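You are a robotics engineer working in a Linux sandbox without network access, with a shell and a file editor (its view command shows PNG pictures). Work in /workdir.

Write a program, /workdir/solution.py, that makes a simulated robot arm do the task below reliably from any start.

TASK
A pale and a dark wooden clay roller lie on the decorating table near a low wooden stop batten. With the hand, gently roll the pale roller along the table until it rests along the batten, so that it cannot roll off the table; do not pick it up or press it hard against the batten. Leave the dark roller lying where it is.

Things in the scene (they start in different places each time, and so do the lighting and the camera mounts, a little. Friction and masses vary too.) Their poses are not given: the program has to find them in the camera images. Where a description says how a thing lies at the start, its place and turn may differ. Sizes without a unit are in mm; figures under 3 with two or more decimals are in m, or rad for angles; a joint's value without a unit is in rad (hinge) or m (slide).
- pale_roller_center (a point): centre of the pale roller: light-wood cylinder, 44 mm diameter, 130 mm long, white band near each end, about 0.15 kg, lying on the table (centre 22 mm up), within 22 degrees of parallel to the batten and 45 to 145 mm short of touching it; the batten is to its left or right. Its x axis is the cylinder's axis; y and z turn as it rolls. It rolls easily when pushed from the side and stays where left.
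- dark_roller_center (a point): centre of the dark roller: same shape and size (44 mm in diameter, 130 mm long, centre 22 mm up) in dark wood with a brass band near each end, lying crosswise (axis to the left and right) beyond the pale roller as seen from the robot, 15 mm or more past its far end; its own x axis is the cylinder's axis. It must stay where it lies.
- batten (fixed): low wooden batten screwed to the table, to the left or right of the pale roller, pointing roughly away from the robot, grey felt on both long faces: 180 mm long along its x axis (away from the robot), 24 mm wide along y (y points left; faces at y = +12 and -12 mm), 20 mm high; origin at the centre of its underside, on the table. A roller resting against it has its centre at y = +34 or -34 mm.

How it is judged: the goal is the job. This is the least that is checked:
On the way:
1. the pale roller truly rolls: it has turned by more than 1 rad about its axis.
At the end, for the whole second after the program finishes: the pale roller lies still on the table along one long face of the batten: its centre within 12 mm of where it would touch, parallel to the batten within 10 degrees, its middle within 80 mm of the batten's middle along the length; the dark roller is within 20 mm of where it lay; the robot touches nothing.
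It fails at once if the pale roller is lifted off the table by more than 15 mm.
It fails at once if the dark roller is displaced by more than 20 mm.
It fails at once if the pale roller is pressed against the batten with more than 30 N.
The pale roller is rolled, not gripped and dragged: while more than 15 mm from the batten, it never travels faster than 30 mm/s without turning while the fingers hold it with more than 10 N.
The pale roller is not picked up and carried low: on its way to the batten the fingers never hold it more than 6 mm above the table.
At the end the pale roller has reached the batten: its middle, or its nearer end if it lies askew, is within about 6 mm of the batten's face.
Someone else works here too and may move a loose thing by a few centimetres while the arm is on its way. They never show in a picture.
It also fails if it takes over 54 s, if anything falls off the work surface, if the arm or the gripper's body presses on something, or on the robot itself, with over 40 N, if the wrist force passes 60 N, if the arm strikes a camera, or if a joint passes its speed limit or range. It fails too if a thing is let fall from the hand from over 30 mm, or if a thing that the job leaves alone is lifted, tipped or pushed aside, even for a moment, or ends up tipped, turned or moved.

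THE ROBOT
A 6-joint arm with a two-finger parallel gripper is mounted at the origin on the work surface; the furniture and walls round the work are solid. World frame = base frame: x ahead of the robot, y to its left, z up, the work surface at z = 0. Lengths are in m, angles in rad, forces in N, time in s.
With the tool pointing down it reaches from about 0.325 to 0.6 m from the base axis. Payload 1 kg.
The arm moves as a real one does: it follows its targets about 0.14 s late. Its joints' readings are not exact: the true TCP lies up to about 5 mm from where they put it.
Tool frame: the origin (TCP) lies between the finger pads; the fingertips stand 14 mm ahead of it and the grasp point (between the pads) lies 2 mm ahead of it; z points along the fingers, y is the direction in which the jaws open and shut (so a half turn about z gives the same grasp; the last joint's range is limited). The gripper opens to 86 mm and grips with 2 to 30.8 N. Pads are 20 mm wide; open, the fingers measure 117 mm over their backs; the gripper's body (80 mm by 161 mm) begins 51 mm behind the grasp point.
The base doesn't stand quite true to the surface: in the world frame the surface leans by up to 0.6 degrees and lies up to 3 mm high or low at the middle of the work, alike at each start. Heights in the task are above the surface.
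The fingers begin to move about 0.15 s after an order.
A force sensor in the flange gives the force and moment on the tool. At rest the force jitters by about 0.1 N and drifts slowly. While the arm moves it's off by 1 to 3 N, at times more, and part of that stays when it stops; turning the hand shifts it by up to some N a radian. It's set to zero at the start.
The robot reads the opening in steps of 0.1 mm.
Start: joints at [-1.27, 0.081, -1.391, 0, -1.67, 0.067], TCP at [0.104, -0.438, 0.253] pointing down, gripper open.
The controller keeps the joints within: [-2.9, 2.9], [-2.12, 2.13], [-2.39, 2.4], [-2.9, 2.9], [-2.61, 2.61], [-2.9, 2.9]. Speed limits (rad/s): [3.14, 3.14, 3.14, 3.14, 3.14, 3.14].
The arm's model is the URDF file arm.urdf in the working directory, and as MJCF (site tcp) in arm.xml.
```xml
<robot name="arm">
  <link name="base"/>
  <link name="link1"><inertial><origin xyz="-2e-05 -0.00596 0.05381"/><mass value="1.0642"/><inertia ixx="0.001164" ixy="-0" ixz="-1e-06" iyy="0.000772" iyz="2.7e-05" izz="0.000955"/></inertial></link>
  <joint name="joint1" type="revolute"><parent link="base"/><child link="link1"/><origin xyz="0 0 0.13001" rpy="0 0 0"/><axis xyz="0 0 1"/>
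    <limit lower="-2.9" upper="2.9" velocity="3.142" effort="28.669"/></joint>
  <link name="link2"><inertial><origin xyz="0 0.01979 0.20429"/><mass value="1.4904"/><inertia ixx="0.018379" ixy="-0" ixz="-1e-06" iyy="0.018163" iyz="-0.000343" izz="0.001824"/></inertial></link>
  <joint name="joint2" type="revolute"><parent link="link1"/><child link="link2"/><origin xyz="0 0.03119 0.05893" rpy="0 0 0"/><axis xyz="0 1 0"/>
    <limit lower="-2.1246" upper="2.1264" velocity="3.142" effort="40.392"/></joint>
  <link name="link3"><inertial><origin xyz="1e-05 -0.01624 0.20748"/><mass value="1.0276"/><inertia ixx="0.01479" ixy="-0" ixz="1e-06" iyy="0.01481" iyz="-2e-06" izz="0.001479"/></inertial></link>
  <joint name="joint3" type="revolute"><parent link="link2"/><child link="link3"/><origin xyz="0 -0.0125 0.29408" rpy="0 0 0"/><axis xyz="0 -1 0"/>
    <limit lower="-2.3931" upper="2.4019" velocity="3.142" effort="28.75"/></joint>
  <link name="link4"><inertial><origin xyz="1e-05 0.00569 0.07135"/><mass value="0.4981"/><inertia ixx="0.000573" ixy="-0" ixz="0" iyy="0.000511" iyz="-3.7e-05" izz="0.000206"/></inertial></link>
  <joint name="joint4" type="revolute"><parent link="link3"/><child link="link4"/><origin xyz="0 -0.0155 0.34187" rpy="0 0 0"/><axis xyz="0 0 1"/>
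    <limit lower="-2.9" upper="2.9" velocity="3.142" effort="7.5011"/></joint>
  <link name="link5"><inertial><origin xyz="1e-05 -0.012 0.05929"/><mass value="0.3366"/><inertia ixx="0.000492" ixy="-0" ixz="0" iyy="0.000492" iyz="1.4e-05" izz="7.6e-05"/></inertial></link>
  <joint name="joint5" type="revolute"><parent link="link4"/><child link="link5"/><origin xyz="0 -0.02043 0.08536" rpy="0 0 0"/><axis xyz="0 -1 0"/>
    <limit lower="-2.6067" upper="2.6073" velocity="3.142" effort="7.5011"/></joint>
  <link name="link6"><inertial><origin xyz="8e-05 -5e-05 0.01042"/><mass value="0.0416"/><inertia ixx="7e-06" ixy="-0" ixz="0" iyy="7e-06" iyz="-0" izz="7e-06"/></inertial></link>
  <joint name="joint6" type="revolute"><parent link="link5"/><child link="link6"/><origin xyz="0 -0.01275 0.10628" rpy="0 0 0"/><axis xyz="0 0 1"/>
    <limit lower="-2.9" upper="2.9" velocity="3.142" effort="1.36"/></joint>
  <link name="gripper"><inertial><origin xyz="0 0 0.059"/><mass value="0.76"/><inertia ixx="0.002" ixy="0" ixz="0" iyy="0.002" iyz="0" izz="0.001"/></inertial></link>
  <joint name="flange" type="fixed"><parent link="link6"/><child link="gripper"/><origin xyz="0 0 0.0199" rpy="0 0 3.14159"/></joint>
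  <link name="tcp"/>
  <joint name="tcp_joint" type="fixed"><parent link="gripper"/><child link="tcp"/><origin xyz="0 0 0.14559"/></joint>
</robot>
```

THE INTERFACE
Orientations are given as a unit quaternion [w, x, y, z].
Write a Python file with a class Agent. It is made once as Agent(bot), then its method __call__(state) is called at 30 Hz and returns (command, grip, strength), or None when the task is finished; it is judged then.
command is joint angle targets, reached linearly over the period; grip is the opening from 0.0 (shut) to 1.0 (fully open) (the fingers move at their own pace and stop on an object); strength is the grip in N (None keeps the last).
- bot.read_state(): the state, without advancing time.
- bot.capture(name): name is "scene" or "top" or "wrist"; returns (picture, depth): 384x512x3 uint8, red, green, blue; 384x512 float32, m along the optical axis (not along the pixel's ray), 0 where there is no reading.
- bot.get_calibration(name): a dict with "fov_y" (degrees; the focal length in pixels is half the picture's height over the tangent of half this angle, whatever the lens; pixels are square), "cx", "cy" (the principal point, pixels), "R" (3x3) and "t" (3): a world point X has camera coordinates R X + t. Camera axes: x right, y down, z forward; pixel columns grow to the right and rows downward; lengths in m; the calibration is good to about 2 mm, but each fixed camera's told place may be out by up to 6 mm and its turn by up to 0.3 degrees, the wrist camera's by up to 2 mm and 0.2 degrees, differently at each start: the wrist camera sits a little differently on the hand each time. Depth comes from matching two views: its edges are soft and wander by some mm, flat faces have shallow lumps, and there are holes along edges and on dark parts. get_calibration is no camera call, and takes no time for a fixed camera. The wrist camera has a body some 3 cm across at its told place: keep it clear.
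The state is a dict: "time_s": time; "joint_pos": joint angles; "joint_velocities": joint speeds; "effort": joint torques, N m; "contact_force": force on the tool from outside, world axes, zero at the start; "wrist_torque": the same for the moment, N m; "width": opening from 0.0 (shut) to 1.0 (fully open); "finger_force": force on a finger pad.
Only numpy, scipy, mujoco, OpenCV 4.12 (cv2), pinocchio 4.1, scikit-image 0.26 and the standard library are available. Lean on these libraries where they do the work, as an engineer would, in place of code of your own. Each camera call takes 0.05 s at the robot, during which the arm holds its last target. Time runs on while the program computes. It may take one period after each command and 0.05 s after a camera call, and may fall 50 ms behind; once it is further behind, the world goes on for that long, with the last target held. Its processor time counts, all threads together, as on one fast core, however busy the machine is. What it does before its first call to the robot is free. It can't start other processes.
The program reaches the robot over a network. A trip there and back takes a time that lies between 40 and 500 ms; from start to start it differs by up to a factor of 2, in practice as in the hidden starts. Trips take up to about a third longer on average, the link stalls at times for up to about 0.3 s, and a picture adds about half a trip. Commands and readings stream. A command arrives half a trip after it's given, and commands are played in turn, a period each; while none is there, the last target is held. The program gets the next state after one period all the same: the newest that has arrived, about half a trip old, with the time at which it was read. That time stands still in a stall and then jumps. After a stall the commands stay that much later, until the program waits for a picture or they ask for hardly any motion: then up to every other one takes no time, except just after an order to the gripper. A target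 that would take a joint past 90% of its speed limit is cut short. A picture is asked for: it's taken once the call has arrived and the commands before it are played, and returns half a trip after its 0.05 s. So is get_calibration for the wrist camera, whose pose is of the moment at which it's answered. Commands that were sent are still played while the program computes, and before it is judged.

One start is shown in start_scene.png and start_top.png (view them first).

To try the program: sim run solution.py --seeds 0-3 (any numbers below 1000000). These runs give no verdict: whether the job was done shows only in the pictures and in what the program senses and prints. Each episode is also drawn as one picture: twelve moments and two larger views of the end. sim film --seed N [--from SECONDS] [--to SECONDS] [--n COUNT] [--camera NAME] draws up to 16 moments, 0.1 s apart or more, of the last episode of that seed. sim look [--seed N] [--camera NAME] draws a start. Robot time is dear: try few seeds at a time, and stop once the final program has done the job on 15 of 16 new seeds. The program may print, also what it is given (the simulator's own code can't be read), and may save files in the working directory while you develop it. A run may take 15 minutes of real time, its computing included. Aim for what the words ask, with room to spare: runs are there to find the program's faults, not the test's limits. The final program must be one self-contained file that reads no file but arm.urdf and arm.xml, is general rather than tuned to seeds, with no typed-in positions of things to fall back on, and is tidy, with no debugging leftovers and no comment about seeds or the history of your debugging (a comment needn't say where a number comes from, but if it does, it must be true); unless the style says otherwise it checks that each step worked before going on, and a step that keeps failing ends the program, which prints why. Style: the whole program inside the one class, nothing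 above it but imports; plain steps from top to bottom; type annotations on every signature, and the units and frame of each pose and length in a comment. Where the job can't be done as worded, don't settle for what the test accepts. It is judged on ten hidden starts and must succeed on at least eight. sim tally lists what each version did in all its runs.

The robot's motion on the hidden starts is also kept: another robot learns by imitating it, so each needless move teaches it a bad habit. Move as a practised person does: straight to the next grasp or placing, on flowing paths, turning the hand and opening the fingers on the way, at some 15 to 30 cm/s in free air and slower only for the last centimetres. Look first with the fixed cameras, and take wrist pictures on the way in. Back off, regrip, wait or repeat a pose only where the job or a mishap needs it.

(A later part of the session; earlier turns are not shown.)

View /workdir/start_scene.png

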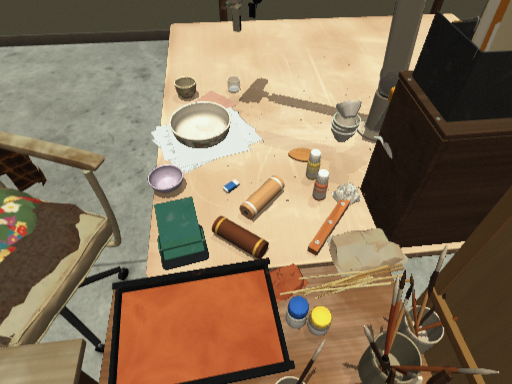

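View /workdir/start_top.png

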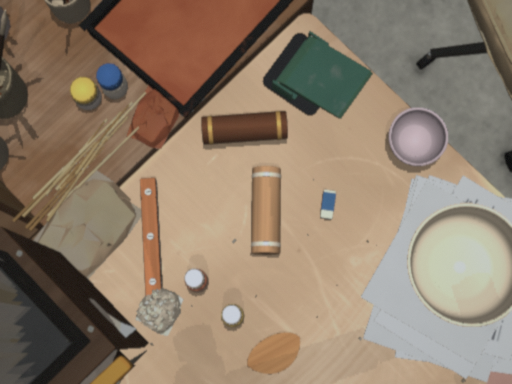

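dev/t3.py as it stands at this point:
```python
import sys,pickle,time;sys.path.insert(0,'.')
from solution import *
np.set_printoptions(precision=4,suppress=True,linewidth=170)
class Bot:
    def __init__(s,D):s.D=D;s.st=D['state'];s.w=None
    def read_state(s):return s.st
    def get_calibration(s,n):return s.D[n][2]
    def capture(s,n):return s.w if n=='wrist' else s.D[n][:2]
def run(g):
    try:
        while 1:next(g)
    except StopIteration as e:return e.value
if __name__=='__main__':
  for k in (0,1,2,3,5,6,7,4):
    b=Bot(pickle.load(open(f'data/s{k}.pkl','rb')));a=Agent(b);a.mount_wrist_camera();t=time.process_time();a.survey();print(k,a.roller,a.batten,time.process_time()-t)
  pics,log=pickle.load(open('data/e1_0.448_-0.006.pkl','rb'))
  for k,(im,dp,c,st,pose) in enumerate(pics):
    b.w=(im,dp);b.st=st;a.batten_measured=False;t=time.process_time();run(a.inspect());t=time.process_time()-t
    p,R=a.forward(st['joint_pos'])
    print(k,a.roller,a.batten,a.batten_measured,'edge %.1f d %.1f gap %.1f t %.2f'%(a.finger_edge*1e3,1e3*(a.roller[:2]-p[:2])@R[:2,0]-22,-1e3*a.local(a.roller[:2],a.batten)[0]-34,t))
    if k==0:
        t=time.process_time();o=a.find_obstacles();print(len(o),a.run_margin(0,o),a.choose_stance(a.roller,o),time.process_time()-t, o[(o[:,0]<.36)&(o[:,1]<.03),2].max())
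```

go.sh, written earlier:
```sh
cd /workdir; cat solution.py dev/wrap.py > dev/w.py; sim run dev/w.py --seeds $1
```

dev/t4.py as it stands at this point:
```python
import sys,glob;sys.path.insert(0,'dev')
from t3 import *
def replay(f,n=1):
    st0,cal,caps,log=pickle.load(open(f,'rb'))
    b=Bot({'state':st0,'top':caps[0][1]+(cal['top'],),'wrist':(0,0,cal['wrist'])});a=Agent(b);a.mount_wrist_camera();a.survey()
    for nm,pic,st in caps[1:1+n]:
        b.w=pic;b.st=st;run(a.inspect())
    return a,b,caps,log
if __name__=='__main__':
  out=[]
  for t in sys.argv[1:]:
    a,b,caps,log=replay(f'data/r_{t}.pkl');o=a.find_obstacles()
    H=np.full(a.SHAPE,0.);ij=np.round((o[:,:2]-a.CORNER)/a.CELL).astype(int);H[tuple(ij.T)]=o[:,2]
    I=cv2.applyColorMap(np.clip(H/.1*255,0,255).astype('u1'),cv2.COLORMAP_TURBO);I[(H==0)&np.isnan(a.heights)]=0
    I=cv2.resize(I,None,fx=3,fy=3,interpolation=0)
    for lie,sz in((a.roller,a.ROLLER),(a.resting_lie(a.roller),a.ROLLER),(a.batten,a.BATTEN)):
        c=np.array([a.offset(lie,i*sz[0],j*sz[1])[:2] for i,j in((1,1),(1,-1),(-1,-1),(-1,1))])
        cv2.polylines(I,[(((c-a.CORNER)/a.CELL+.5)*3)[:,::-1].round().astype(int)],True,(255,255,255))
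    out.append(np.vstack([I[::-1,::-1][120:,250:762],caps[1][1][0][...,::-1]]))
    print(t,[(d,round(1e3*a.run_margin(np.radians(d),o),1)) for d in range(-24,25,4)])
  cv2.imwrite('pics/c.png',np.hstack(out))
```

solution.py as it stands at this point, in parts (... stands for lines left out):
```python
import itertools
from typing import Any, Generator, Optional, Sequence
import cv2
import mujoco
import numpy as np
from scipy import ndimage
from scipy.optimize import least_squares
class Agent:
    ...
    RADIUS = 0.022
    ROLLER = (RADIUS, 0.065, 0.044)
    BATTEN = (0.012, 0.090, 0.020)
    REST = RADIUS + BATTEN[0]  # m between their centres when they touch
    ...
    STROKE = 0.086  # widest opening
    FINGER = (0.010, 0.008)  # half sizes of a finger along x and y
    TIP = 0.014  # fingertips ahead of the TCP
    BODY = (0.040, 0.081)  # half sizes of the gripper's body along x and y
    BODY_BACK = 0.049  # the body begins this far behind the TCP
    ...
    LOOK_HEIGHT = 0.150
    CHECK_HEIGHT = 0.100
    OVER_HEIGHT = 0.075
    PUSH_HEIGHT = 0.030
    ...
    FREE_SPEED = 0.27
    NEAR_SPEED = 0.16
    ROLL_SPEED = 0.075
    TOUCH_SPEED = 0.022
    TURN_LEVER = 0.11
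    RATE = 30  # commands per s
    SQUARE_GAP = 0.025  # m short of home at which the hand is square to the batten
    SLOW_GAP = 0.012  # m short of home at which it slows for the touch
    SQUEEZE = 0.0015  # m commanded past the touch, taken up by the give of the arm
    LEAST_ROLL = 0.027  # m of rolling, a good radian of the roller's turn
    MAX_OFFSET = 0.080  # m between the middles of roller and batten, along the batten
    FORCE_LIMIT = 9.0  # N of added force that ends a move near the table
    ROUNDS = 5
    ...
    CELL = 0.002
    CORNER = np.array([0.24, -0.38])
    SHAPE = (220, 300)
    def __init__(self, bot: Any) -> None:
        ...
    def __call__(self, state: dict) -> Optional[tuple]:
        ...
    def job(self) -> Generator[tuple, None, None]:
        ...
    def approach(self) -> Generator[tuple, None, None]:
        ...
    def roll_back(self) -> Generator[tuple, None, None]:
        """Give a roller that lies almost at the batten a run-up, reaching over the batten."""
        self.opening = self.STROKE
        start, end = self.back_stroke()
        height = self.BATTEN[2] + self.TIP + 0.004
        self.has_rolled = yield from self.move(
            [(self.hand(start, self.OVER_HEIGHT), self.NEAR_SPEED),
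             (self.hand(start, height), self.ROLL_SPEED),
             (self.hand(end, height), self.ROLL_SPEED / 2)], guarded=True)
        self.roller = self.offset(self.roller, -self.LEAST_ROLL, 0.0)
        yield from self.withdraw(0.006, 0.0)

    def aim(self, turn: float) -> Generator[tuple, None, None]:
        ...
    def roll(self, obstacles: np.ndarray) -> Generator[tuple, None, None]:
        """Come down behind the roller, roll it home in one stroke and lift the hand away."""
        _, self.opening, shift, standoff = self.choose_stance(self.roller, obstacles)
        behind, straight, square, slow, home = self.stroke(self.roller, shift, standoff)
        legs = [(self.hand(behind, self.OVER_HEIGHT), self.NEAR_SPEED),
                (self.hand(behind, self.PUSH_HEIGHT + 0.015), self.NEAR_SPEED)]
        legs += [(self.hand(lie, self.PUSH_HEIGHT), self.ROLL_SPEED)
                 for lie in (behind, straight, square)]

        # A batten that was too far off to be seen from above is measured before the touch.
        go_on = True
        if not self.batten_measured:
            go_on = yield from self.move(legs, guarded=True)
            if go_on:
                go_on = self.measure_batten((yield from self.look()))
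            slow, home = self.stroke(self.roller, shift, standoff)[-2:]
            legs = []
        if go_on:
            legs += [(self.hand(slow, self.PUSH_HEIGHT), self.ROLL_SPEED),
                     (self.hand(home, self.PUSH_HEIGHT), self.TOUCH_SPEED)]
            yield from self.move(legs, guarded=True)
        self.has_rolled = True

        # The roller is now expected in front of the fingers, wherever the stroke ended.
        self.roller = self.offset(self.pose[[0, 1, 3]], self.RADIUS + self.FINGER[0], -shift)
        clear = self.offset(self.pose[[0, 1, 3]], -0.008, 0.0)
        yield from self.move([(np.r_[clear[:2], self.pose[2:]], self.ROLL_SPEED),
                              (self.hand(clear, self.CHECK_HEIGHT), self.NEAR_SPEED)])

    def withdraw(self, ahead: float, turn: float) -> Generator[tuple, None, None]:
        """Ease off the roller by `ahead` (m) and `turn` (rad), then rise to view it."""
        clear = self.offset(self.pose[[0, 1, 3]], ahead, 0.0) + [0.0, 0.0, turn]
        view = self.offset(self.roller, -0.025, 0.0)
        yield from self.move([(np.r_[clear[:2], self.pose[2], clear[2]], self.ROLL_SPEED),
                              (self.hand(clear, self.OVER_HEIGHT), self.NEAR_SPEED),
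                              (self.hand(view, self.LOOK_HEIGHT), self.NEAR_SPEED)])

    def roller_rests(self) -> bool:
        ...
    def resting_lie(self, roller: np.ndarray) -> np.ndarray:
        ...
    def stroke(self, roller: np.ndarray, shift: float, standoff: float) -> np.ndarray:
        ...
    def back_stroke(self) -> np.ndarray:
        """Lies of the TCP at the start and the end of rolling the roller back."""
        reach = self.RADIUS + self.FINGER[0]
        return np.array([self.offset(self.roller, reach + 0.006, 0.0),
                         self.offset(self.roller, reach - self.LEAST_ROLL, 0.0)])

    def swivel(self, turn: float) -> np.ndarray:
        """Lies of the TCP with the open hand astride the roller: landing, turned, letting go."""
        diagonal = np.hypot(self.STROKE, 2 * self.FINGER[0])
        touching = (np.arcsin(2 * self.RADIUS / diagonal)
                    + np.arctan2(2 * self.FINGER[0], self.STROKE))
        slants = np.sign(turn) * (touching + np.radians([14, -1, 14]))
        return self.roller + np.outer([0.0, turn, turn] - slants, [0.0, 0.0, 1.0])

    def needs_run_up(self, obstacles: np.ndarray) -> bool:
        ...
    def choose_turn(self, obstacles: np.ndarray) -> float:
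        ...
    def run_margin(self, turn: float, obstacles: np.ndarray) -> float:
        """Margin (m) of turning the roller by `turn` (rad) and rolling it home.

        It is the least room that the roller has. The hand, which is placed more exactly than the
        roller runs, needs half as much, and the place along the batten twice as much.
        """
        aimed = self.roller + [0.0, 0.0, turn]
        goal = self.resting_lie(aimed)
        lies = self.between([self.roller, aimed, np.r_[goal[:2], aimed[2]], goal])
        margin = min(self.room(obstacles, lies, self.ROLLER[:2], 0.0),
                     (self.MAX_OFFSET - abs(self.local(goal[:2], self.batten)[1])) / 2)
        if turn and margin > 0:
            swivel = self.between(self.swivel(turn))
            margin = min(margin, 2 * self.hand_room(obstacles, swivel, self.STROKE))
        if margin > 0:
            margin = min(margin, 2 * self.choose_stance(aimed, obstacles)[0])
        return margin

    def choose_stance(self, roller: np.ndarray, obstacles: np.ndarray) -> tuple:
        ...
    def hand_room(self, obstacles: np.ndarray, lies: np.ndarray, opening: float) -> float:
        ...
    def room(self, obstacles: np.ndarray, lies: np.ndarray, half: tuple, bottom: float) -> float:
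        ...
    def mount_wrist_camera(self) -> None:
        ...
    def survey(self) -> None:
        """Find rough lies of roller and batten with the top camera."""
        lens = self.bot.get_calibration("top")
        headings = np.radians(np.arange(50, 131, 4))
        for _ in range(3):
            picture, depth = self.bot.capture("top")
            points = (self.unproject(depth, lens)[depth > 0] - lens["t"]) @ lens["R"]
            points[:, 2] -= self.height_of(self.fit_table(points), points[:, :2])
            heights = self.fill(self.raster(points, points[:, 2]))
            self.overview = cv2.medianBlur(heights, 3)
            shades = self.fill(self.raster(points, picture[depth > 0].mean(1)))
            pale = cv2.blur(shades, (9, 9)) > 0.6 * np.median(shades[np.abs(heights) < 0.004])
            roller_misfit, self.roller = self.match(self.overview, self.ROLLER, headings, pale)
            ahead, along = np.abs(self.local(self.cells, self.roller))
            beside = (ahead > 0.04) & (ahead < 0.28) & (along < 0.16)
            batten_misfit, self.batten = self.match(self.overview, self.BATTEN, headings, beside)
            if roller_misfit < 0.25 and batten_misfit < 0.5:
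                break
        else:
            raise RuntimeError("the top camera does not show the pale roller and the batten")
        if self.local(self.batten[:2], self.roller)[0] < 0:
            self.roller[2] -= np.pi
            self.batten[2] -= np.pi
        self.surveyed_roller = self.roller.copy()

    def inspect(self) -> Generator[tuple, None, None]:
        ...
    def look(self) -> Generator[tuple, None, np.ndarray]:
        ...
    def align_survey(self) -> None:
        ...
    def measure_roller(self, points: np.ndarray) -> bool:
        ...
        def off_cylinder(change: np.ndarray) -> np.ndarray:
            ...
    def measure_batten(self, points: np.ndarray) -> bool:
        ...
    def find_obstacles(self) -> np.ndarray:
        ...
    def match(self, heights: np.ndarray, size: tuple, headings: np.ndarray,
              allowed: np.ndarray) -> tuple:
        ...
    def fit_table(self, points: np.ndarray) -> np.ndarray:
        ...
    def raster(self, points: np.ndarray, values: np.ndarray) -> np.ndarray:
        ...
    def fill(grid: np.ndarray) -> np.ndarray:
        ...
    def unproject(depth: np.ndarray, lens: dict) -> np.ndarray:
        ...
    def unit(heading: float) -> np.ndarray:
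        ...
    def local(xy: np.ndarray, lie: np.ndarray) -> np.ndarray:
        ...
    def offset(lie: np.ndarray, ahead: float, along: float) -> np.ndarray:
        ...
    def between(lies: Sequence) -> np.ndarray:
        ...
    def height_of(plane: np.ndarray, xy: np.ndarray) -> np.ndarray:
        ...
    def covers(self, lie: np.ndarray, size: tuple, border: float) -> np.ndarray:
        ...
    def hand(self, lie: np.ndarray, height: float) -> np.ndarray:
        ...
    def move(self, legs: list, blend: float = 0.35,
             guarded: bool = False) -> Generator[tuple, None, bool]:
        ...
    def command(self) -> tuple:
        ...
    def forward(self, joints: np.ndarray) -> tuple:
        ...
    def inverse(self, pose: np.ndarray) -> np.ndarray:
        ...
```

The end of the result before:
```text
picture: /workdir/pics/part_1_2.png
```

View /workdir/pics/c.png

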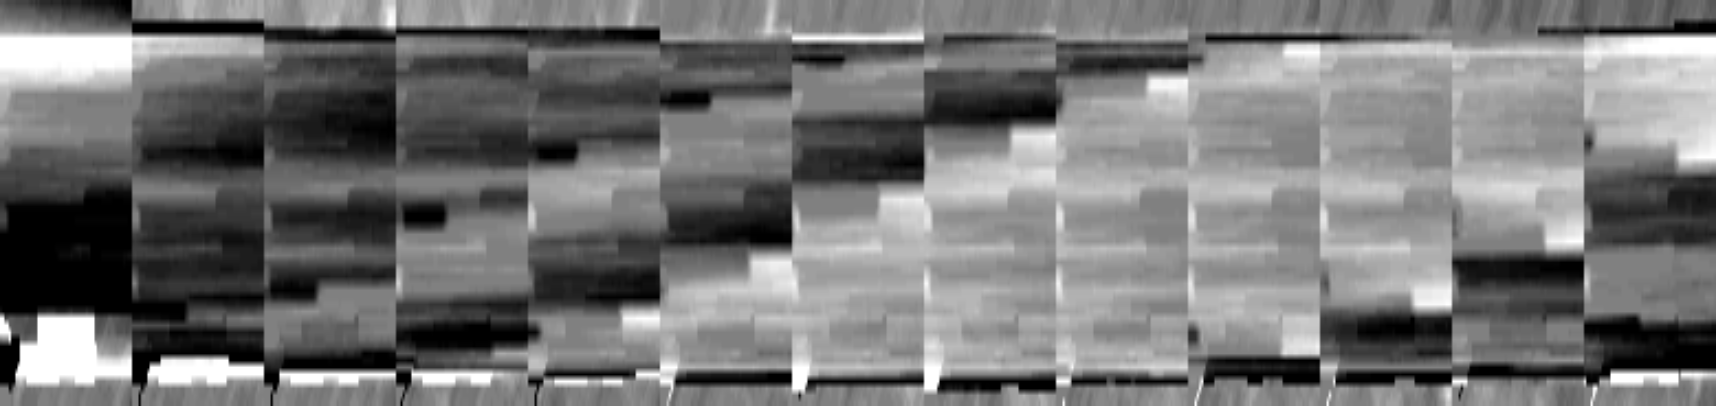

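```bash
cd /workdir; cat solution.py dev/wrap.py > dev/f.py; cat >> dev/f.py <<'E'
_B=Agent
class Agent(_B):
    first=True
    def choose_stance(s,r,o):return (0.02,0.03,0.025,0.006) if s.first else super().choose_stance(r,o)
    def roll(s,o):
        if s.first:s.SQUEEZE=-.012
        yield from super().roll(o)
        if s.first:s.first=False;s.SQUEEZE=.0015;s.has_rolled=False
E
sim run dev/f.py --seeds 14; sh dev/go.sh 7,9,24,27,33
```

```text
seed 14: ran (25.38 s, 0.92 s of it while the program computed)
  peaks (forces smoothed over 0.04 s; joint_speed as a share of its limit): {'wrist_N': 19.75, 'joint_speed': 0.34}
  printed:
    453_-74_10 top [ 0.454  -0.074   1.6406] [0.446  0.01   1.7104]
    t3.5 [ 0.4554 -0.079   1.6765] [0.4504 0.0038 1.7233] True edge 9.4 gap 48.7 along 8 skew -2.7
     margin 20.0 [0.02  0.03  0.025 0.006]
    t7.0 [ 0.4497 -0.0335  1.6843] [0.4489 0.0033 1.7229] True edge 9.5 gap 2.5 along 5 skew -2.2
     GUARD [ 0.4489 -0.0267  0.0435  1.6843] [-0.0335  6.7303  7.387 ]
    t11.1 [ 0.4529 -0.046   1.696 ] [0.4488 0.0079 1.7378] True edge 9.3 gap 19.8 along 5 skew -2.4
    t15.6 [ 0.4549 -0.0708  1.7024] [0.4483 0.0072 1.736 ] True edge 9.3 gap 44.1 along 6 skew -1.9
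     margin 20.0 [0.02  0.086 0.    0.011]
    t19.7 [ 0.4547 -0.0574  1.7443] [0.45   0.0015 1.7125] True edge 9.3 gap 25.0 along 4 skew 1.8
     margin 20.0 [0.02  0.086 0.    0.011]
    t23.3 [ 0.4503 -0.0313  1.7206] [0.4491 0.0027 1.7208] True edge 9.3 gap -0.2 along 4 skew -0.0
    The pale roller rests along the batten.
seed 14 drawn, picture: /workdir/pics/film_18_14.png
1 run
seed 7: ran (17.31 s, 0.7 s of it while the program computed)
  peaks (forces smoothed over 0.04 s; joint_speed as a share of its limit): {'wrist_N': 1.65, 'joint_speed': 0.48}
  printed:
    459_-142_64 top [ 0.46   -0.142   1.2217] [0.446  0.064  1.3614]
    t3.4 [ 0.4601 -0.1412  1.2197] [0.446  0.064  1.3614] False edge 10.2 gap 163.8 along -56 skew -8.1
     margin -17.1 [0.0116 0.03   0.025  0.011 ]
     TURN 12 -> 10.1
    t8.3 [ 0.4592 -0.1418  1.4344] [0.4461 0.0648 1.3614] False edge 10.2 gap 165.4 along -56 skew 4.2
     margin 6.4 [0.0146 0.086  0.     0.011 ]
    t15.3 [0.4837 0.0277 1.4546] [0.4477 0.0661 1.4511] True edge 10.2 gap -0.1 along -40 skew 0.2
    The pale roller rests along the batten.
seed 9: ran (10.22 s, 0.48 s of it while the program computed)
  peaks (forces smoothed over 0.04 s; joint_speed as a share of its limit): {'wrist_N': 1.48, 'joint_speed': 0.31}; upsets: ['pale_roller was moved 22 mm at 3.3 s']
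  printed:
    514_-20_74 top [ 0.514  -0.02    1.7104] [0.462  0.074  1.6406]
    t3.7 [ 0.4852 -0.0311  1.7196] [0.4621 0.0731 1.6879] True edge 10.4 gap 72.2 along -11 skew 1.8
     margin 20.0 [0.0102 0.086  0.     0.011 ]
    t8.2 [0.4735 0.0399 1.6941] [0.462  0.0733 1.6767] True edge 10.5 gap 0.4 along -8 skew 1.0
    The pale roller rests along the batten.
seed 24: ran (10.7 s, 0.55 s of it while the program computed)
  peaks (forces smoothed over 0.04 s; joint_speed as a share of its limit): {'wrist_N': 1.98, 'joint_speed': 0.29}; upsets: ['pale_roller was moved 35 mm at 3.0 s']
  printed:
    494_-14_88 top [ 0.494  -0.014   1.6406] [0.426  0.088  1.5708]
    t3.8 [ 0.4659 -0.0349  1.6902] [0.426  0.0817 1.5737] True edge 11.4 gap 82.7 along -40 skew 6.7
     margin 16.2 [0.0081 0.03   0.025  0.011 ]
    t8.7 [0.4554 0.0479 1.5698] [0.426  0.0819 1.5612] True edge 11.9 gap -0.3 along -30 skew 0.5
    The pale roller rests along the batten.
seed 27: ran (6.64 s, 0.52 s of it while the program computed)
  peaks (forces smoothed over 0.04 s; joint_speed as a share of its limit): {'wrist_N': 1.53, 'joint_speed': 0.43}; upsets: ['pale_roller was moved 32 mm at 2.7 s']
  printed:
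    478_-132_37 top [ 0.478  -0.132   1.7802] [0.454  0.038  1.4312]
    t3.4 [ 0.4464 -0.1115  1.7549] [0.454  0.038  1.4312] False edge 10.3 gap 115.1 along -13 skew 18.5
     margin -15.9 [ 0.0005  0.03   -0.025   0.011 ]
     TURN -18 -> 14.6
    Stopped: the roller's way lies out of the arm's reach
seed 33: ran (11.94 s, 0.57 s of it while the program computed)
  peaks (forces smoothed over 0.04 s; joint_speed as a share of its limit): {'wrist_N': 1.69, 'joint_speed': 0.3}; upsets: ['pale_roller was moved 18 mm at 2.7 s']
  printed:
    434_-124_80 top [ 0.434  -0.124   1.2217] [0.44  0.08  1.501]
    t3.2 [ 0.4547 -0.119   1.2768] [0.44  0.08  1.501] False edge 11.3 gap 163.5 along -29 skew -12.8
     margin 5.4 [0.0098 0.06   0.     0.011 ]
    t9.9 [0.4991 0.0431 1.461 ] [0.4236 0.0859 1.4527] True edge 11.4 gap -0.4 along -80 skew 0.5
     margin -0.0 [0.0121 0.086  0.     0.011 ]
    Stopped: the roller has no way to the batten past the things around it
seed 7 drawn, picture: /workdir/pics/film_23_7.png
seed 9 drawn, picture: /workdir/pics/film_23_9.png
seed 24 drawn, picture: /workdir/pics/film_23_24.png
seed 27 drawn, picture: /workdir/pics/film_23_27.png
seed 33 drawn, picture: /workdir/pics/film_23_33.png
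5 run
```

```bash
cd /workdir; cat > dev/t6.py <<'E'
import sys;sys.path.insert(0,'dev')
from t3 import *
import matplotlib;matplotlib.use('Agg');import matplotlib.pyplot as plt
E
python -c "import matplotlib" ; cat > dev/t6.py <<'E'
import sys;sys.path.insert(0,'dev')
from t3 import *
st0,cal,caps,log=pickle.load(open(f'data/r_{sys.argv[1]}.pkl','rb'));a=Agent(Bot({'state':st0}))
for n,p,st in caps:print(n,st['time_s'],a.forward(st['joint_pos'])[0],st['joint_velocities'])
for st,pose in log[::4]:
    if float(sys.argv[2])<st['time_s']<float(sys.argv[3]):print('%.2f'%st['time_s'],pose,a.forward(st['joint_pos'])[0],st['contact_force'].round(1),'%.2f'%st['width'])
E
python dev/t6.py 453_-74_10 7 20; sim film --seed 14 --from 8 --to 20 --n 16 --camera wrist
```

```text
top 0.5583 [ 0.1075 -0.4383  0.2524] [ 0.0004 -0.     -0.0007  0.0004 -0.0001 -0.0002]
wrist 3.9583 [ 0.4557 -0.0986  0.1505] [-0.0005  0.0093  0.0055 -0.     -0.0009 -0.0012]
wrist 7.4583 [ 0.4329 -0.0855  0.1023] [ 0.0095  0.0003  0.004  -0.0058 -0.0062 -0.0039]
wrist 11.5917 [ 0.4557 -0.0834  0.1559] [ 0.0086  0.0111  0.0038  0.1053  0.0025 -0.0725]
wrist 16.0417 [ 0.4595 -0.0962  0.1534] [-0.0317  0.0067  0.0039  0.0165 -0.005  -0.0324]
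wrist 20.1917 [ 0.455  -0.0632  0.1026] [-0.0155  0.0003  0.0049 -0.0061 -0.0009  0.0095]
wrist 23.8333 [ 0.4554 -0.07    0.1039] [ 0.0057 -0.0007  0.005   0.008  -0.0036  0.0023]
7.62 [ 0.4335 -0.0842  0.1028  1.7229] [ 0.4331 -0.0853  0.1026] [ 0.   1.3 -0.8] 0.35
7.78 [ 0.4348 -0.0742  0.1003  1.7186] [ 0.4332 -0.0852  0.1028] [ 0.4  1.2 -0.7] 0.35
7.89 [ 0.4374 -0.0554  0.0956  1.7103] [ 0.4333 -0.0852  0.1028] [ 0.5  1.1 -0.5] 0.35
8.04 [ 0.44   -0.0355  0.0907  1.7017] [ 0.4334 -0.0851  0.1028] [ 0.9  1.3 -0.6] 0.37
8.16 [ 0.4427 -0.0156  0.0857  1.693 ] [ 0.4343 -0.0838  0.1028] [ 1.   0.2 -0.1] 0.51
8.30 [ 0.4448 -0.0001  0.0797  1.6862] [ 0.4385 -0.0657  0.1012] [ 0.7 -0.4  0.5] 0.71
8.43 [0.4454 0.0042 0.0709 1.6844] [ 0.4412 -0.0464  0.0984] [-0.7  0.8  0. ] 0.89
8.54 [0.4454 0.0043 0.061  1.6843] [ 0.4438 -0.0279  0.0945] [ 0.3 -0.2 -0.5] 0.99
8.68 [0.4454 0.0042 0.0513 1.6843] [ 0.4467 -0.0072  0.089 ] [ 1.2  0.8 -0.5] 1.00
8.82 [0.4456 0.0025 0.0449 1.6843] [0.4476 0.003  0.0804] [0.4 1.6 0.7] 1.00
8.96 [ 0.4461 -0.0018  0.0437  1.6843] [0.4465 0.0047 0.068 ] [ 0.5  1.4 -0.1] 1.00
9.07 [ 0.4466 -0.0066  0.0437  1.6843] [0.4459 0.0047 0.0589] [-0.8  1.7 -0.7] 1.00
9.24 [ 0.4472 -0.0115  0.0436  1.6843] [0.4454 0.0039 0.0474] [ 0.5  1.2 -0.3] 1.00
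9.38 [ 0.4477 -0.0164  0.0436  1.6843] [0.4458 0.0004 0.0443] [ 0.2  0.9 -1. ] 1.00
9.51 [ 0.4483 -0.0212  0.0436  1.6843] [ 0.4461 -0.003   0.0438] [0.5 3.3 2.4] 1.00
9.63 [ 0.4488 -0.0258  0.0435  1.6843] [ 0.4462 -0.0051  0.0447] [0.6 7.3 6.2] 1.00
9.77 [ 0.4489 -0.0263  0.0435  1.6843] [ 0.4465 -0.0088  0.0467] [-0.9  7.9  7.8] 1.00
9.91 [ 0.4485 -0.0233  0.046   1.6843] [ 0.4471 -0.0126  0.0483] [-3.1  9.4 11.1] 1.00
10.03 [ 0.4483 -0.0209  0.0597  1.6843] [ 0.4476 -0.0161  0.0499] [-3.8 10.  14.8] 1.00
10.17 [ 0.4486 -0.0237  0.0794  1.6843] [ 0.4482 -0.0192  0.0512] [-4.7  9.8 17. ] 1.00
10.29 [ 0.4498 -0.0344  0.0962  1.6843] [ 0.4483 -0.0195  0.0513] [-4.   9.1 15.9] 1.00
10.43 [ 0.4513 -0.0479  0.1119  1.6843] [ 0.4482 -0.0203  0.0523] [0.7 3.5 4.4] 1.00
10.56 [ 0.4529 -0.0614  0.1276  1.6843] [ 0.4432 -0.0222  0.06  ] [ 0.3  2.3 -0.3] 1.00
10.71 [ 0.4544 -0.0747  0.143   1.6843] [ 0.4468 -0.0285  0.0797] [ 2.7  1.5 -1. ] 1.00
10.83 [ 0.4554 -0.0836  0.1532  1.6843] [ 0.4478 -0.0392  0.0959] [ 1.7  1.8 -0.1] 1.00
10.97 [ 0.4556 -0.0851  0.155   1.6843] [ 0.4511 -0.0533  0.1151] [ 1.1  2.5 -0.1] 1.00
11.10 [ 0.4556 -0.0851  0.155   1.6843] [ 0.4531 -0.066   0.1311] [1.  0.9 0.5] 1.00
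11.79 [ 0.4554 -0.0834  0.1533  1.6846] [ 0.4556 -0.0845  0.1552] [ 0.8  0.8 -0.5] 1.00
11.92 [ 0.4545 -0.0739  0.144   1.686 ] [ 0.4557 -0.084   0.155 ] [ 0.5  1.2 -0.6] 1.00
12.03 [ 0.4531 -0.0595  0.1298  1.6882] [ 0.4558 -0.0837  0.155 ] [ 0.5  0.9 -0.4] 1.00
12.18 [ 0.4517 -0.0449  0.1154  1.6905] [ 0.4562 -0.0838  0.1549] [ 0.3  1.2 -0.6] 1.00
12.30 [ 0.4503 -0.0302  0.101   1.6927] [ 0.4565 -0.0823  0.1512] [1.4 1.3 0.4] 1.00
12.46 [ 0.4489 -0.0163  0.0868  1.6948] [ 0.4545 -0.0711  0.1376] [ 0.9  1.7 -0.5] 1.00
12.58 [ 0.4482 -0.009   0.0747  1.6959] [ 0.4529 -0.0563  0.1245] [1.1 0.2 0.7] 1.00
12.72 [ 0.4481 -0.0082  0.0646  1.696 ] [ 0.4515 -0.0383  0.1096] [ 1.9  2.4 -0.1] 1.00
12.83 [ 0.4481 -0.0082  0.0547  1.696 ] [ 0.4505 -0.0244  0.0992] [ 1.7  2.3 -0.1] 1.00
12.98 [ 0.4482 -0.0088  0.046   1.696 ] [ 0.4494 -0.0124  0.0852] [-0.2  2.7  0.4] 1.00
13.12 [ 0.4486 -0.012   0.0425  1.696 ] [ 0.4487 -0.0084  0.0732] [0.5 1.6 0.4] 1.00
13.26 [ 0.4492 -0.0167  0.0423  1.696 ] [ 0.4484 -0.0082  0.0617] [ 0.5  1.2 -0. ] 1.00
13.37 [ 0.4498 -0.0216  0.0422  1.696 ] [ 0.4483 -0.0082  0.0534] [ 0.6  1.6 -0.8] 1.00
13.52 [ 0.4504 -0.0264  0.0422  1.696 ] [ 0.4482 -0.0091  0.045 ] [0.2 0.9 0.1] 1.00
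13.59 [ 0.451  -0.0313  0.0421  1.696 ] [ 0.4484 -0.011   0.0432] [ 0.7  1.4 -0.4] 1.00
13.79 [ 0.4517 -0.0361  0.0421  1.696 ] [ 0.4483 -0.018   0.0413] [ 0.7  2.9 -0. ] 1.00
13.92 [ 0.4521 -0.0399  0.042   1.696 ] [ 0.4475 -0.0222  0.0411] [1.3 2.5 0.6] 1.00
14.06 [ 0.4523 -0.041   0.042   1.696 ] [ 0.4476 -0.0282  0.0407] [ 1.2  2.4 -0.4] 1.00
14.18 [ 0.4522 -0.0406  0.042   1.696 ] [ 0.4489 -0.0328  0.0413] [-0.1  2.1  0.3] 1.00
14.28 [ 0.4518 -0.0375  0.0445  1.696 ] [ 0.4504 -0.0363  0.0417] [ 0.7  2.3 -0.1] 1.00
14.43 [ 0.4515 -0.0352  0.0582  1.696 ] [ 0.4515 -0.0401  0.0417] [ 1.1  1.5 -0.7] 1.00
14.57 [ 0.4519 -0.0379  0.0779  1.696 ] [ 0.4534 -0.0415  0.0417] [ 0.   0.5 -0.9] 1.00
14.72 [ 0.4532 -0.0482  0.0947  1.696 ] [ 0.4523 -0.0405  0.0418] [ 0.6  0.4 -0.9] 1.00
14.84 [ 0.4548 -0.0614  0.1104  1.696 ] [ 0.4509 -0.0383  0.0471] [ 0.7  1.6 -0.7] 1.00
14.98 [ 0.4565 -0.0745  0.126   1.696 ] [ 0.452  -0.0359  0.0658] [-0.6  0.9  0.8] 1.00
15.12 [ 0.4581 -0.0875  0.1414  1.696 ] [ 0.4536 -0.0409  0.0845] [2.8 0.7 0.8] 1.00
15.25 [ 0.4592 -0.096   0.1516  1.696 ] [ 0.4548 -0.0524  0.1009] [0.6 1.4 0.3] 1.00
15.36 [ 0.4594 -0.0975  0.1534  1.696 ] [ 0.4558 -0.0635  0.1137] [ 0.1  1.7 -0.8] 1.00
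15.52 [ 0.4594 -0.0975  0.1534  1.696 ] [ 0.4576 -0.0798  0.1331] [ 1.8 -0.   0.9] 1.00
16.07 [ 0.4594 -0.098   0.1511  1.6962] [ 0.4594 -0.0964  0.1534] [ 0.1  1.4 -0.2] 1.00
16.38 [ 0.4596 -0.1007  0.1379  1.6973] [ 0.4596 -0.096   0.1533] [ 0.9  0.7 -0.6] 1.00
16.49 [ 0.4599 -0.1047  0.1181  1.699 ] [ 0.4596 -0.0964  0.1533] [ 0.4  0.8 -0.2] 1.00
16.64 [ 0.4602 -0.1087  0.0979  1.7007] [ 0.46   -0.0971  0.1528] [ 1.2  2.2 -0.5] 1.00
16.77 [ 0.4604 -0.1119  0.0777  1.702 ] [ 0.4625 -0.0999  0.145 ] [1.2 1.3 1.2] 1.00
16.90 [ 0.4605 -0.1128  0.0582  1.7024] [ 0.461  -0.1033  0.1269] [ 0.8 -0.2  1.7] 1.00
17.02 [ 0.4605 -0.1128  0.0432  1.7024] [ 0.461  -0.1068  0.1092] [-0.2  2.1  0.8] 1.00
17.18 [ 0.4602 -0.1107  0.0349  1.7024] [ 0.461  -0.1109  0.0867] [0.7 1.4 0.4] 1.00
17.27 [ 0.4592 -0.1032  0.0328  1.7024] [ 0.4615 -0.1124  0.0733] [-0.2  1.9  0.4] 1.00
17.38 [ 0.4582 -0.0937  0.0329  1.7063] [ 0.4613 -0.113   0.0584] [ 0.8  2.1 -0.4] 1.00
17.57 [ 0.458  -0.0848  0.033   1.7243] [ 0.4603 -0.1127  0.0394] [ 0.4  0.5 -0.8] 1.00
17.70 [ 0.4573 -0.0763  0.0331  1.7355] [ 0.4592 -0.1114  0.0345] [-0.   1.5  0.4] 1.00
17.83 [ 0.4562 -0.0698  0.0331  1.736 ] [ 0.4577 -0.1058  0.0314] [-0.1 -0.7  0.8] 1.00
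17.98 [ 0.4557 -0.0663  0.0332  1.736 ] [ 0.4581 -0.0951  0.0325] [1.3 0.1 1.4] 1.00
18.11 [ 0.4552 -0.0635  0.0332  1.736 ] [ 0.4573 -0.0815  0.0317] [ 2.2  1.4 -0.5] 1.00
18.22 [ 0.4547 -0.0607  0.0332  1.736 ] [ 0.4574 -0.071   0.032 ] [ 1.   3.2 -0.6] 1.00
18.36 [ 0.4543 -0.0581  0.0333  1.736 ] [ 0.4563 -0.0667  0.0327] [ 0.4  0.7 -0.8] 1.00
18.48 [ 0.4541 -0.0567  0.0333  1.736 ] [ 0.4558 -0.0646  0.033 ] [ 1.3  0.8 -0.8] 1.00
18.64 [ 0.454  -0.0565  0.0333  1.736 ] [ 0.4554 -0.0632  0.0333] [ 1.1  1.  -0.8] 1.00
18.77 [ 0.4543 -0.0582  0.0333  1.736 ] [ 0.4543 -0.0633  0.0334] [ 0.6  1.3 -0.3] 1.00
18.91 [ 0.4551 -0.0627  0.0377  1.736 ] [ 0.454  -0.0627  0.0335] [ 1.4 -0.7 -0.9] 1.00
18.98 [ 0.4553 -0.0644  0.0533  1.736 ] [ 0.454  -0.0624  0.0336] [ 1.1 -3.  -0.7] 1.00
19.17 [ 0.4553 -0.0644  0.0732  1.736 ] [ 0.454  -0.0622  0.0336] [ 1.3 -4.9 -0.6] 1.00
19.30 [ 0.4553 -0.0644  0.0922  1.736 ] [ 0.4539 -0.0625  0.0338] [ 3.  -3.1 -1.5] 1.00
19.42 [ 0.4553 -0.0644  0.1022  1.736 ] [ 0.4527 -0.0627  0.0405] [ 2.4 -1.2 -0.4] 1.00
19.54 [ 0.4553 -0.0644  0.1032  1.736 ] [ 0.4525 -0.0604  0.056 ] [-0.1  0.6 -0.9] 1.00
19.66 [ 0.4554 -0.0645  0.1032  1.7361] [ 0.454  -0.0586  0.0738] [ 0.2  1.5 -0.2] 1.00
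picture: /workdir/pics/part_2_14.png
Traceback (most recent call last):
  File "<string>", line 1, in <module>
    import matplotlib
ModuleNotFoundError: No module named 'matplotlib'
```

```bash
cd /workdir; cat > dev/t7.py <<'E'
import sys;sys.path.insert(0,'dev')
from t4 import *
for t in sys.argv[1:]:
  a,b,caps,log=replay(f'data/r_{t}.pkl',0)
  for nm,pic,st in caps[1:]:
    b.w=pic;b.st=st;pts=run(a.look());ok=a.measure_batten(pts)
    prev=[l for l in log if l[0]['time_s']<st['time_s']-1e-6];pose=prev[-1][1];a.joints=st['joint_pos'].copy()
    try:q=a.inverse(pose)
    except: q=a.joints
    print(t,'%.2f'%st['time_s'],'plane',a.table,ok,a.batten,'qerr',((st['joint_pos']-q)*1e3).round(1),'v',(st['joint_velocities']*1e3).round())
  if len(sys.argv)==2:
   for st,pose in log[::2]:
    if 10.8<st['time_s']<12.2 or 15.3<st['time_s']<16.6:print('%.2f'%st['time_s'],(st['joint_pos']*1e3).round(1))
E
python dev/t7.py 453_-74_10;python dev/t7.py 459_-142_64 480_-49_-154 430_-4_72 453_-29_-190 514_-20_74 494_-14_88
```

View /workdir/pics/part_2_14.png

```text
453_-74_10 3.96 plane [0.0084 0.0093 0.0002] True [0.4504 0.0038 1.7233] qerr [ 0.6 -1.6 -0.5  0.2 -0.1 -0.9] v [-0.  9.  6. -0. -1. -1.]
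453_-74_10 7.46 plane [0.0073 0.0096 0.0025] True [0.4489 0.0033 1.7229] qerr [-0.8  0.3 -1.2 -0.1  0.4 -0.4] v [ 9.  0.  4. -6. -6. -4.]
453_-74_10 11.59 plane [0.007  0.0117 0.0013] True [0.4488 0.0079 1.7378] qerr [ 3.  -2.7 -0.7  1.   0.1  2. ] v [  9.  11.   4. 105.   3. -73.]
453_-74_10 16.04 plane [0.0057 0.0106 0.0013] True [0.4483 0.0072 1.736 ] qerr [ 2.7 -0.7 -0.6  0.5 -0.1 -1.6] v [-32.   7.   4.  16.  -5. -32.]
453_-74_10 20.19 plane [0.009 0.008 0.001] True [0.45   0.0015 1.7125] qerr [ 1.8  0.1 -1.1  1.5 -0.2 -2. ] v [-16.   0.   5.  -6.  -1.  10.]
453_-74_10 23.83 plane [0.0074 0.0102 0.0019] True [0.4491 0.0027 1.7208] qerr [ 0.4  0.3 -1.1  0.2  0.5 -0.1] v [ 6. -1.  5.  8. -4.  2.]
10.83 [  -20.2   134.7 -1703.2    -0.7 -1314.9 -1706.1]
10.89 [  -32.9   131.7 -1687.2    -0.8 -1330.  -1718.1]
10.97 [  -51.2   128.6 -1663.5    -0.8 -1354.3 -1735.8]
11.02 [  -60.3   127.8 -1651.3    -0.8 -1366.3 -1744.8]
11.10 [  -78.5   127.3 -1626.6    -0.8 -1389.8 -1762.8]
11.72 [ -118.8   130.5 -1565.6     0.4 -1444.8 -1805.3]
11.79 [ -118.9   131.  -1565.4     0.6 -1444.8 -1805.3]
11.86 [ -118.5   131.4 -1565.3     0.5 -1444.8 -1805.2]
11.92 [ -117.9   131.6 -1565.2     0.5 -1444.8 -1805.4]
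11.97 [ -117.1   131.7 -1565.2     0.5 -1444.8 -1805.3]
12.03 [ -117.1   131.8 -1565.1     0.4 -1444.8 -1805.4]
12.10 [ -117.6   131.8 -1565.1     0.6 -1444.8 -1805.2]
12.18 [ -117.1   131.8 -1565.2     0.4 -1443.4 -1802.6]
15.36 [  -72.9   145.  -1648.7    -0.4 -1347.8 -1771.8]
15.44 [  -91.6   145.  -1624.9    -0.4 -1371.5 -1789.2]
15.52 [ -107.9   145.  -1602.4    -0.4 -1392.6 -1804.7]
16.07 [ -143.3   152.8 -1545.7     0.6 -1443.1 -1843.2]
16.07 [ -143.3   152.8 -1545.7     0.6 -1443.1 -1843.2]
16.30 [ -143.6   153.5 -1545.3     0.6 -1443.2 -1842.9]
16.38 [ -142.4   153.5 -1545.2     0.6 -1443.2 -1842.5]
16.43 [ -142.5   153.5 -1545.2     0.4 -1443.2 -1842.3]
16.49 [ -143.1   153.5 -1545.2     0.6 -1443.1 -1842.1]
16.56 [ -143.3   153.5 -1545.1     0.6 -1443.2 -1842. ]
459_-142_64 3.88 plane [ 0.0117  0.0054 -0.0004] False [0.446  0.064  1.3614] qerr [ 1.5 -1.9 -1.4 -0.4 -0.1 -1.9] v [ 0. 12. 10.  0. -0.  1.]
459_-142_64 8.81 plane [0.0129 0.0055 0.001 ] False [0.446  0.064  1.3614] qerr [ 2.   1.4 -1.8  0.1  0.3 -1.8] v [-10.  -7.  11.  -1.  -4.  -7.]
459_-142_64 12.98 plane [0.0118 0.0085 0.    ] True [0.4467 0.0674 1.4488] qerr [ 2.9  0.2 -0.   0.8 -0.1 -1.2] v [ 2. -1.  0.  4. -1. 10.]
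459_-142_64 15.78 plane [0.0082 0.0063 0.0014] True [0.4477 0.0661 1.4506] qerr [ 0.9  0.6 -0.6  0.3  0.   0. ] v [-5.  0.  2.  5. -0. -6.]
480_-49_-154 4.03 plane [ 0.0151  0.0098 -0.0017] True [ 0.4455 -0.1534 -1.7757] qerr [ 0.8 -0.9 -0.5  0.2 -0.2  0.3] v [1. 7. 4. 5. 1. 2.]
480_-49_-154 9.06 plane [ 0.0146  0.0094 -0.001 ] True [ 0.4432 -0.1535 -1.7701] qerr [ 0.   0.6 -0.9 -0.2  0.2 -0. ] v [-0. -1.  3.  1. -4.  1.]
430_-4_72 4.14 plane [0.0079 0.0076 0.0014] True [0.4193 0.0582 1.7585] qerr [ 0.5 -1.7 -0.7  0.1 -0.2 -1. ] v [-1. 11.  5. -1.  1. -1.]
430_-4_72 8.29 plane [0.0073 0.0061 0.0026] True [0.4195 0.057  1.7552] qerr [ 0.6  0.3 -1.   0.4  0.6  0.1] v [-9. -0.  5. -2. -5. -1.]
453_-29_-190 3.89 plane [ 0.0107  0.0086 -0.0007] True [ 0.433  -0.1898 -1.7445] qerr [ 0.8 -1.3 -0.7  0.4 -0.2  0.3] v [1. 9. 6. 3. 1. 1.]
453_-29_-190 9.27 plane [0.0109 0.009  0.    ] True [ 0.4318 -0.1908 -1.7393] qerr [-0.   0.8 -0.8 -0.4  0.1  0.2] v [ 0. -2.  3.  1. -4. -3.]
514_-20_74 4.17 plane [0.009 0.011 0.001] True [0.4621 0.0731 1.6879] qerr [ 1.2 -1.7 -0.8  0.1  0.3 -1. ] v [-0. 10.  7. -0. -4.  1.]
514_-20_74 8.72 plane [0.0067 0.0092 0.0027] True [0.462  0.0733 1.6767] qerr [ 0.8  0.1 -1.   0.3  0.2  0. ] v [-7.  0.  4. -0. -4.  3.]
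494_-14_88 4.22 plane [0.0074 0.01   0.0008] True [0.426  0.0817 1.5737] qerr [ 1.1 -1.8 -0.8  0.1 -0.2 -1. ] v [-1. 11.  8. -1. -1.  1.]
494_-14_88 9.16 plane [0.0046 0.0072 0.0028] True [0.426  0.0819 1.5612] qerr [ 0.9  0.3 -1.2  0.5  1.6  0.3] v [-9. -1.  4. -2. -9. -1.]
```

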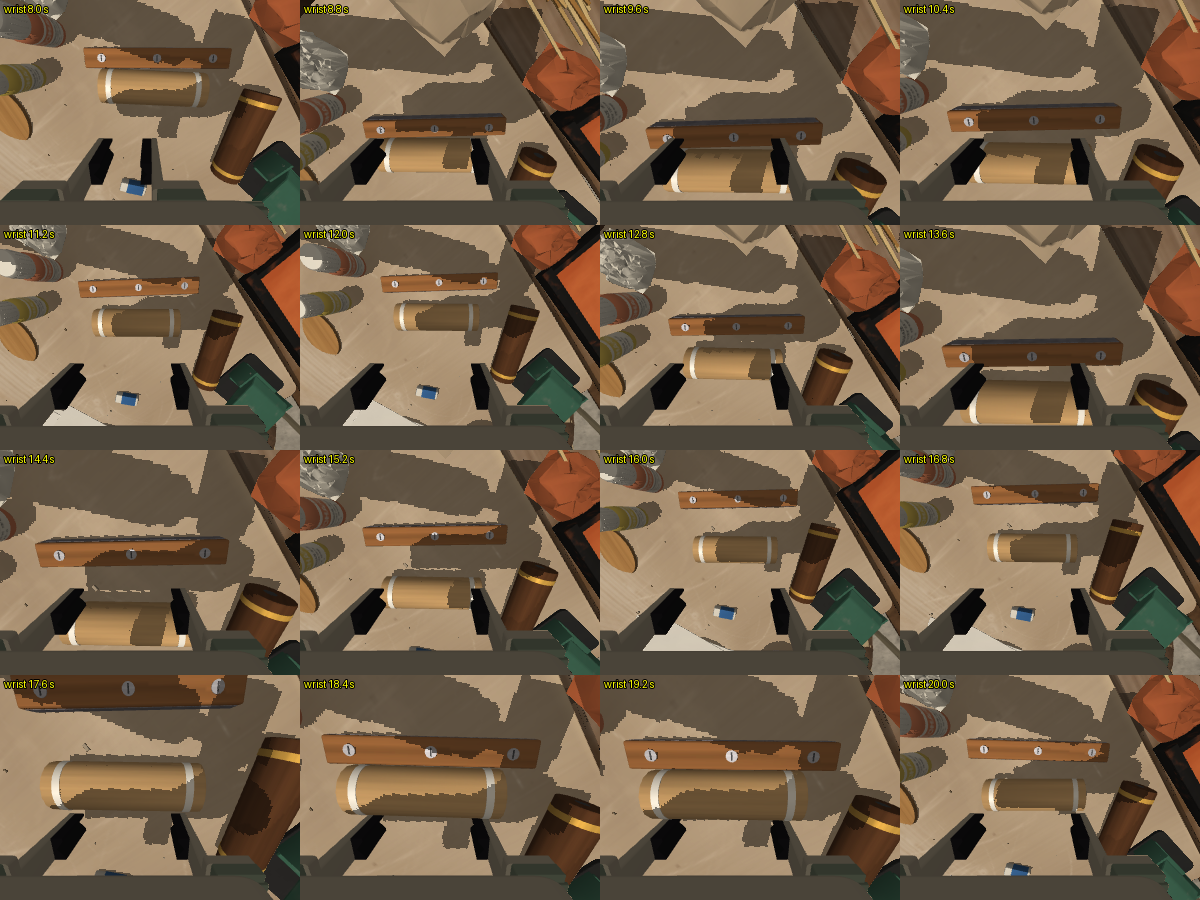

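```bash
cd /workdir; python - <<'E'
t=open('solution.py').read()
def rep(a,b):
    global t
    assert t.count(a)==1,a
    t=t.replace(a,b)
def block(start,end,new):
    global t
    i=t.index(start);j=t.index(end,i);t=t[:i]+new+t[j:]
block("        start, end = self.back_stroke()","        self.roller = self.offset(self.roller, -self.LEAST",'''        start, end = self.back_stroke()
        over_batten = self.BATTEN[2] + self.TIP + 0.0015
        past_batten = self.offset(self.batten, -self.BATTEN[0] - self.FINGER[0] - 0.002, 0.0)
        past_batten = self.offset(start, min(self.local(past_batten[:2], start)[0], 0.0), 0.0)
        self.has_rolled = yield from self.move(
            [(self.hand(start, self.OVER_HEIGHT), self.NEAR_SPEED),
             (self.hand(start, over_batten), self.ROLL_SPEED),
             (self.hand(past_batten, over_batten), self.ROLL_SPEED / 2),
             (self.hand(end, self.PUSH_HEIGHT), self.ROLL_SPEED / 2)], guarded=True)
''')
rep("reach - self.LEAST_ROLL, 0.0)])","reach - self.LEAST_ROLL - 0.004, 0.0)])")
rep('''        clear = self.offset(self.pose[[0, 1, 3]], -0.008, 0.0)
''','''
        # Fingers that rise while they still press would flick the roller back.
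        clear = self.offset(self.pose[[0, 1, 3]], -0.022, 0.0)
''')
rep('''                              (self.hand(view, self.LOOK_HEIGHT), self.NEAR_SPEED)])''','''                              (self.hand(view, self.LOOK_HEIGHT - 0.03), self.NEAR_SPEED),
                              (self.hand(view, self.LOOK_HEIGHT), self.NEAR_SPEED)])''')
rep('''        view = self.offset(self.roller, -0.025, 0.0)
''','''        view = self.offset(self.roller, -0.010, 0.0)
''')
rep('''        return self.roller + np.outer([0.0, turn, turn] - slants, [0.0, 0.0, 1.0])
''','''        headings = self.roller[2] + np.array([0.0, turn, turn]) - slants

        # Half a turn of the hand gives the same hold, and keeps the last joint in its range.
        wrist = headings - np.arctan2(self.roller[1], self.roller[0])
        if np.abs(wrist).max() > self.model.jnt_range[5, 1] - 0.08:
            headings -= np.sign(wrist[0]) * np.pi
        return np.array([np.r_[self.roller[:2], heading] for heading in headings])
''')
rep('''        margin = min(self.room(obstacles, lies, self.ROLLER[:2], 0.0),
                     (self.MAX_OFFSET - abs(self.local(goal[:2], self.batten)[1])) / 2)
''','''        off_middle = abs(self.local(goal[:2], self.batten)[1])
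        margin = min(self.room(obstacles, lies, self.ROLLER[:2], 0.0),
                     (self.MAX_OFFSET - off_middle) / (2 if self.batten_measured else 3))
''')
rep("needs half as much, and the place along the batten twice as much.","needs half as much; the place along the batten needs more.")
rep('''        if self.local(self.batten[:2], self.roller)[0] < 0:
''','''
        # The batten's outline is sharper in colour than in depth: it is redder than the table.
        red, green, blue = picture[depth > 0].T + 1.0
        redness = self.fill(self.raster(points, (red - blue) / (red + green + blue)))
        redness -= np.median(redness[self.covers(self.batten, self.BATTEN, 0.04)])
        contrast = np.median(redness[self.covers(self.batten, self.BATTEN, -0.004)])
        if contrast > 0.03:
            near = np.linalg.norm(self.cells - self.batten[:2], axis=-1) < 0.035
            outline = np.minimum(redness / contrast, 1.0) * self.BATTEN[2]
            headings = self.batten[2] + np.radians(np.arange(-8, 9))
            _, self.batten = self.match(outline, self.BATTEN, headings, near)
        if self.local(self.batten[:2], self.roller)[0] < 0:
''')
open('solution.py','w').write(t)
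E
cat > dev/t8.py <<'E'
import sys;sys.path.insert(0,'dev')
from t4 import *
import os
for f in sorted(glob.glob('data/r_*.pkl')):
    a,b,caps,log=replay(f,0);bt=a.batten.copy();r=a.roller.copy();b.w=caps[1][1];b.st=caps[1][2];run(a.inspect());e=a.roller-r
    b.w=caps[-1][1];b.st=caps[-1][2];a.batten=bt.copy();ok=a.measure_batten(run(a.look()))
    print(f[7:-4].ljust(16),bt,ok,'batten err',((a.batten-bt)*[1e3,1e3,57.3]).round(1),'roller err',(e*[1e3,1e3,57.3]).round(1))
E
python dev/t8.py
```

```text
412_-111_41      [0.454  0.042  1.6057] False batten err [0. 0. 0.] roller err [-13.9  27.9   0.4]
424_-122_47      [0.466  0.048  1.4137] True batten err [-0.5 -2.5  1.4] roller err [ 1.9 -1.  -1.2]
430_-4_72        [0.42   0.066  1.7453] True batten err [ 1.5 -8.7  0.6] roller err [-0.8 -7.4  4.1]
434_-124_80      [0.422  0.084  1.4661] True batten err [ 1.6  1.8 -0.7] roller err [20.7  5.   3.2]
434_-8_-192      [ 0.442  -0.194  -1.7279] False batten err [0. 0. 0.] roller err [ 7.1 -0.6  0.9]
453_-29_-190     [ 0.432  -0.192  -1.7628] True batten err [-0.2  1.2  1.3] roller err [15.6 -7.  -4.7]
453_-74_10       [0.448  0.01   1.7104] True batten err [ 1.1 -7.3  0.6] roller err [ 1.4 -5.   2.1]
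459_-142_64      [0.45   0.066  1.4661] True batten err [-2.3  0.1 -1. ] roller err [ 0.1  0.8 -0.1]
478_-132_37      [0.456  0.04   1.4835] False batten err [0. 0. 0.] roller err [-31.6  20.5  -1.5]
480_-49_-154     [ 0.44   -0.154  -1.7802] True batten err [3.2 0.5 0.7] roller err [ 3.2  2.  -0.1]
494_-14_88       [0.414  0.088  1.5533] True batten err [-0.1 -5.9  0.4] roller err [-28.1 -20.9   2.8]
514_-20_74       [0.464  0.074  1.6755] True batten err [ 0.  -0.5  0.1] roller err [-28.8 -11.1   0.5]
```

```bash
cd /workdir; tail -9 dev/f.py > dev/force.txt; cat solution.py dev/wrap.py > dev/f.py; cat >> dev/f.py <<'E'
_B=Agent
class Agent(_B):
    first=True
    def roll(s,o):
        s.SQUEEZE=-.02 if s.first else .005
        yield from super().roll(o)
        if s.first:s.first=False;s.has_rolled=False
E
sim run dev/f.py --seeds 14; sh dev/go.sh 27,33
```

```text
seed 14: ran (18.79 s, 0.72 s of it while the program computed)
  peaks (forces smoothed over 0.04 s; joint_speed as a share of its limit): {'wrist_N': 5.76, 'joint_speed': 0.34}
  printed:
    453_-74_10 top [ 0.454  -0.074   1.6406] [0.448  0.01   1.7104]
    t3.5 [ 0.4554 -0.079   1.6765] [0.4504 0.0038 1.7232] True edge 9.4 gap 48.7 along 8 skew -2.7
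     margin 20.0 [0.02  0.086 0.    0.011]
    t7.6 [ 0.4498 -0.0328  1.6838] [0.4489 0.004  1.7282] True edge 9.3 gap 2.5 along 5 skew -2.5
    t12.3 [ 0.453  -0.0655  1.6793] [0.4494 0.0036 1.7196] True edge 9.3 gap 34.9 along 7 skew -2.3
     margin 20.0 [0.02  0.086 0.    0.011]
    t16.7 [ 0.4489 -0.0312  1.717 ] [0.4485 0.0029 1.7236] True edge 9.3 gap -0.2 along 5 skew -0.4
    The pale roller rests along the batten.
seed 14 drawn, picture: /workdir/pics/film_24_14.png
1 run
seed 27: ran (18.73 s, 0.71 s of it while the program computed)
  peaks (forces smoothed over 0.04 s; joint_speed as a share of its limit): {'wrist_N': 1.55, 'joint_speed': 0.49}; upsets: ['pale_roller was moved 32 mm at 2.7 s']
  printed:
    478_-132_39 top [ 0.478  -0.132   1.7802] [0.456  0.04   1.4835]
    t3.4 [ 0.4464 -0.1115  1.7549] [0.456  0.04   1.4835] False edge 10.3 gap 117.8 along -4 skew 15.5
     margin -15.9 [ 0.0007  0.03   -0.025   0.011 ]
     TURN -18 -> 14.9
    t10.3 [ 0.4467 -0.111   1.4542] [0.456  0.04   1.4835] False edge 10.3 gap 117.2 along -4 skew -1.7
     margin 12.8 [ 0.0187  0.06   -0.018   0.011 ]
    t16.7 [0.4597 0.008  1.495 ] [0.4557 0.0424 1.4953] True edge 10.6 gap -0.0 along -7 skew -0.0
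    The pale roller rests along the batten.
seed 33: ran (17.31 s, 0.88 s of it while the program computed)
  peaks (forces smoothed over 0.04 s; joint_speed as a share of its limit): {'wrist_N': 2.64, 'joint_speed': 0.48}; upsets: ['pale_roller was moved 18 mm at 2.7 s']
  printed:
    434_-124_84 top [ 0.434  -0.124   1.2217] [0.422  0.084  1.4661]
    t3.2 [ 0.4547 -0.119   1.2768] [0.422  0.084  1.4661] False edge 11.3 gap 164.5 along -54 skew -10.8
     margin -1.8 [0.0112 0.06   0.     0.011 ]
     TURN 18 -> 15.6
    t8.5 [ 0.4541 -0.1171  1.5852] [0.422  0.084  1.4661] False edge 11.2 gap 162.7 along -53 skew 6.8
     margin 15.5 [ 0.0104  0.06   -0.018   0.011 ]
    t15.4 [0.4535 0.049  1.4649] [0.4223 0.0867 1.4605] True edge 11.5 gap 0.1 along -35 skew 0.3
    The pale roller rests along the batten.
seed 27 drawn, picture: /workdir/pics/film_26_27.png
seed 33 drawn, picture: /workdir/pics/film_26_33.png
2 run
```

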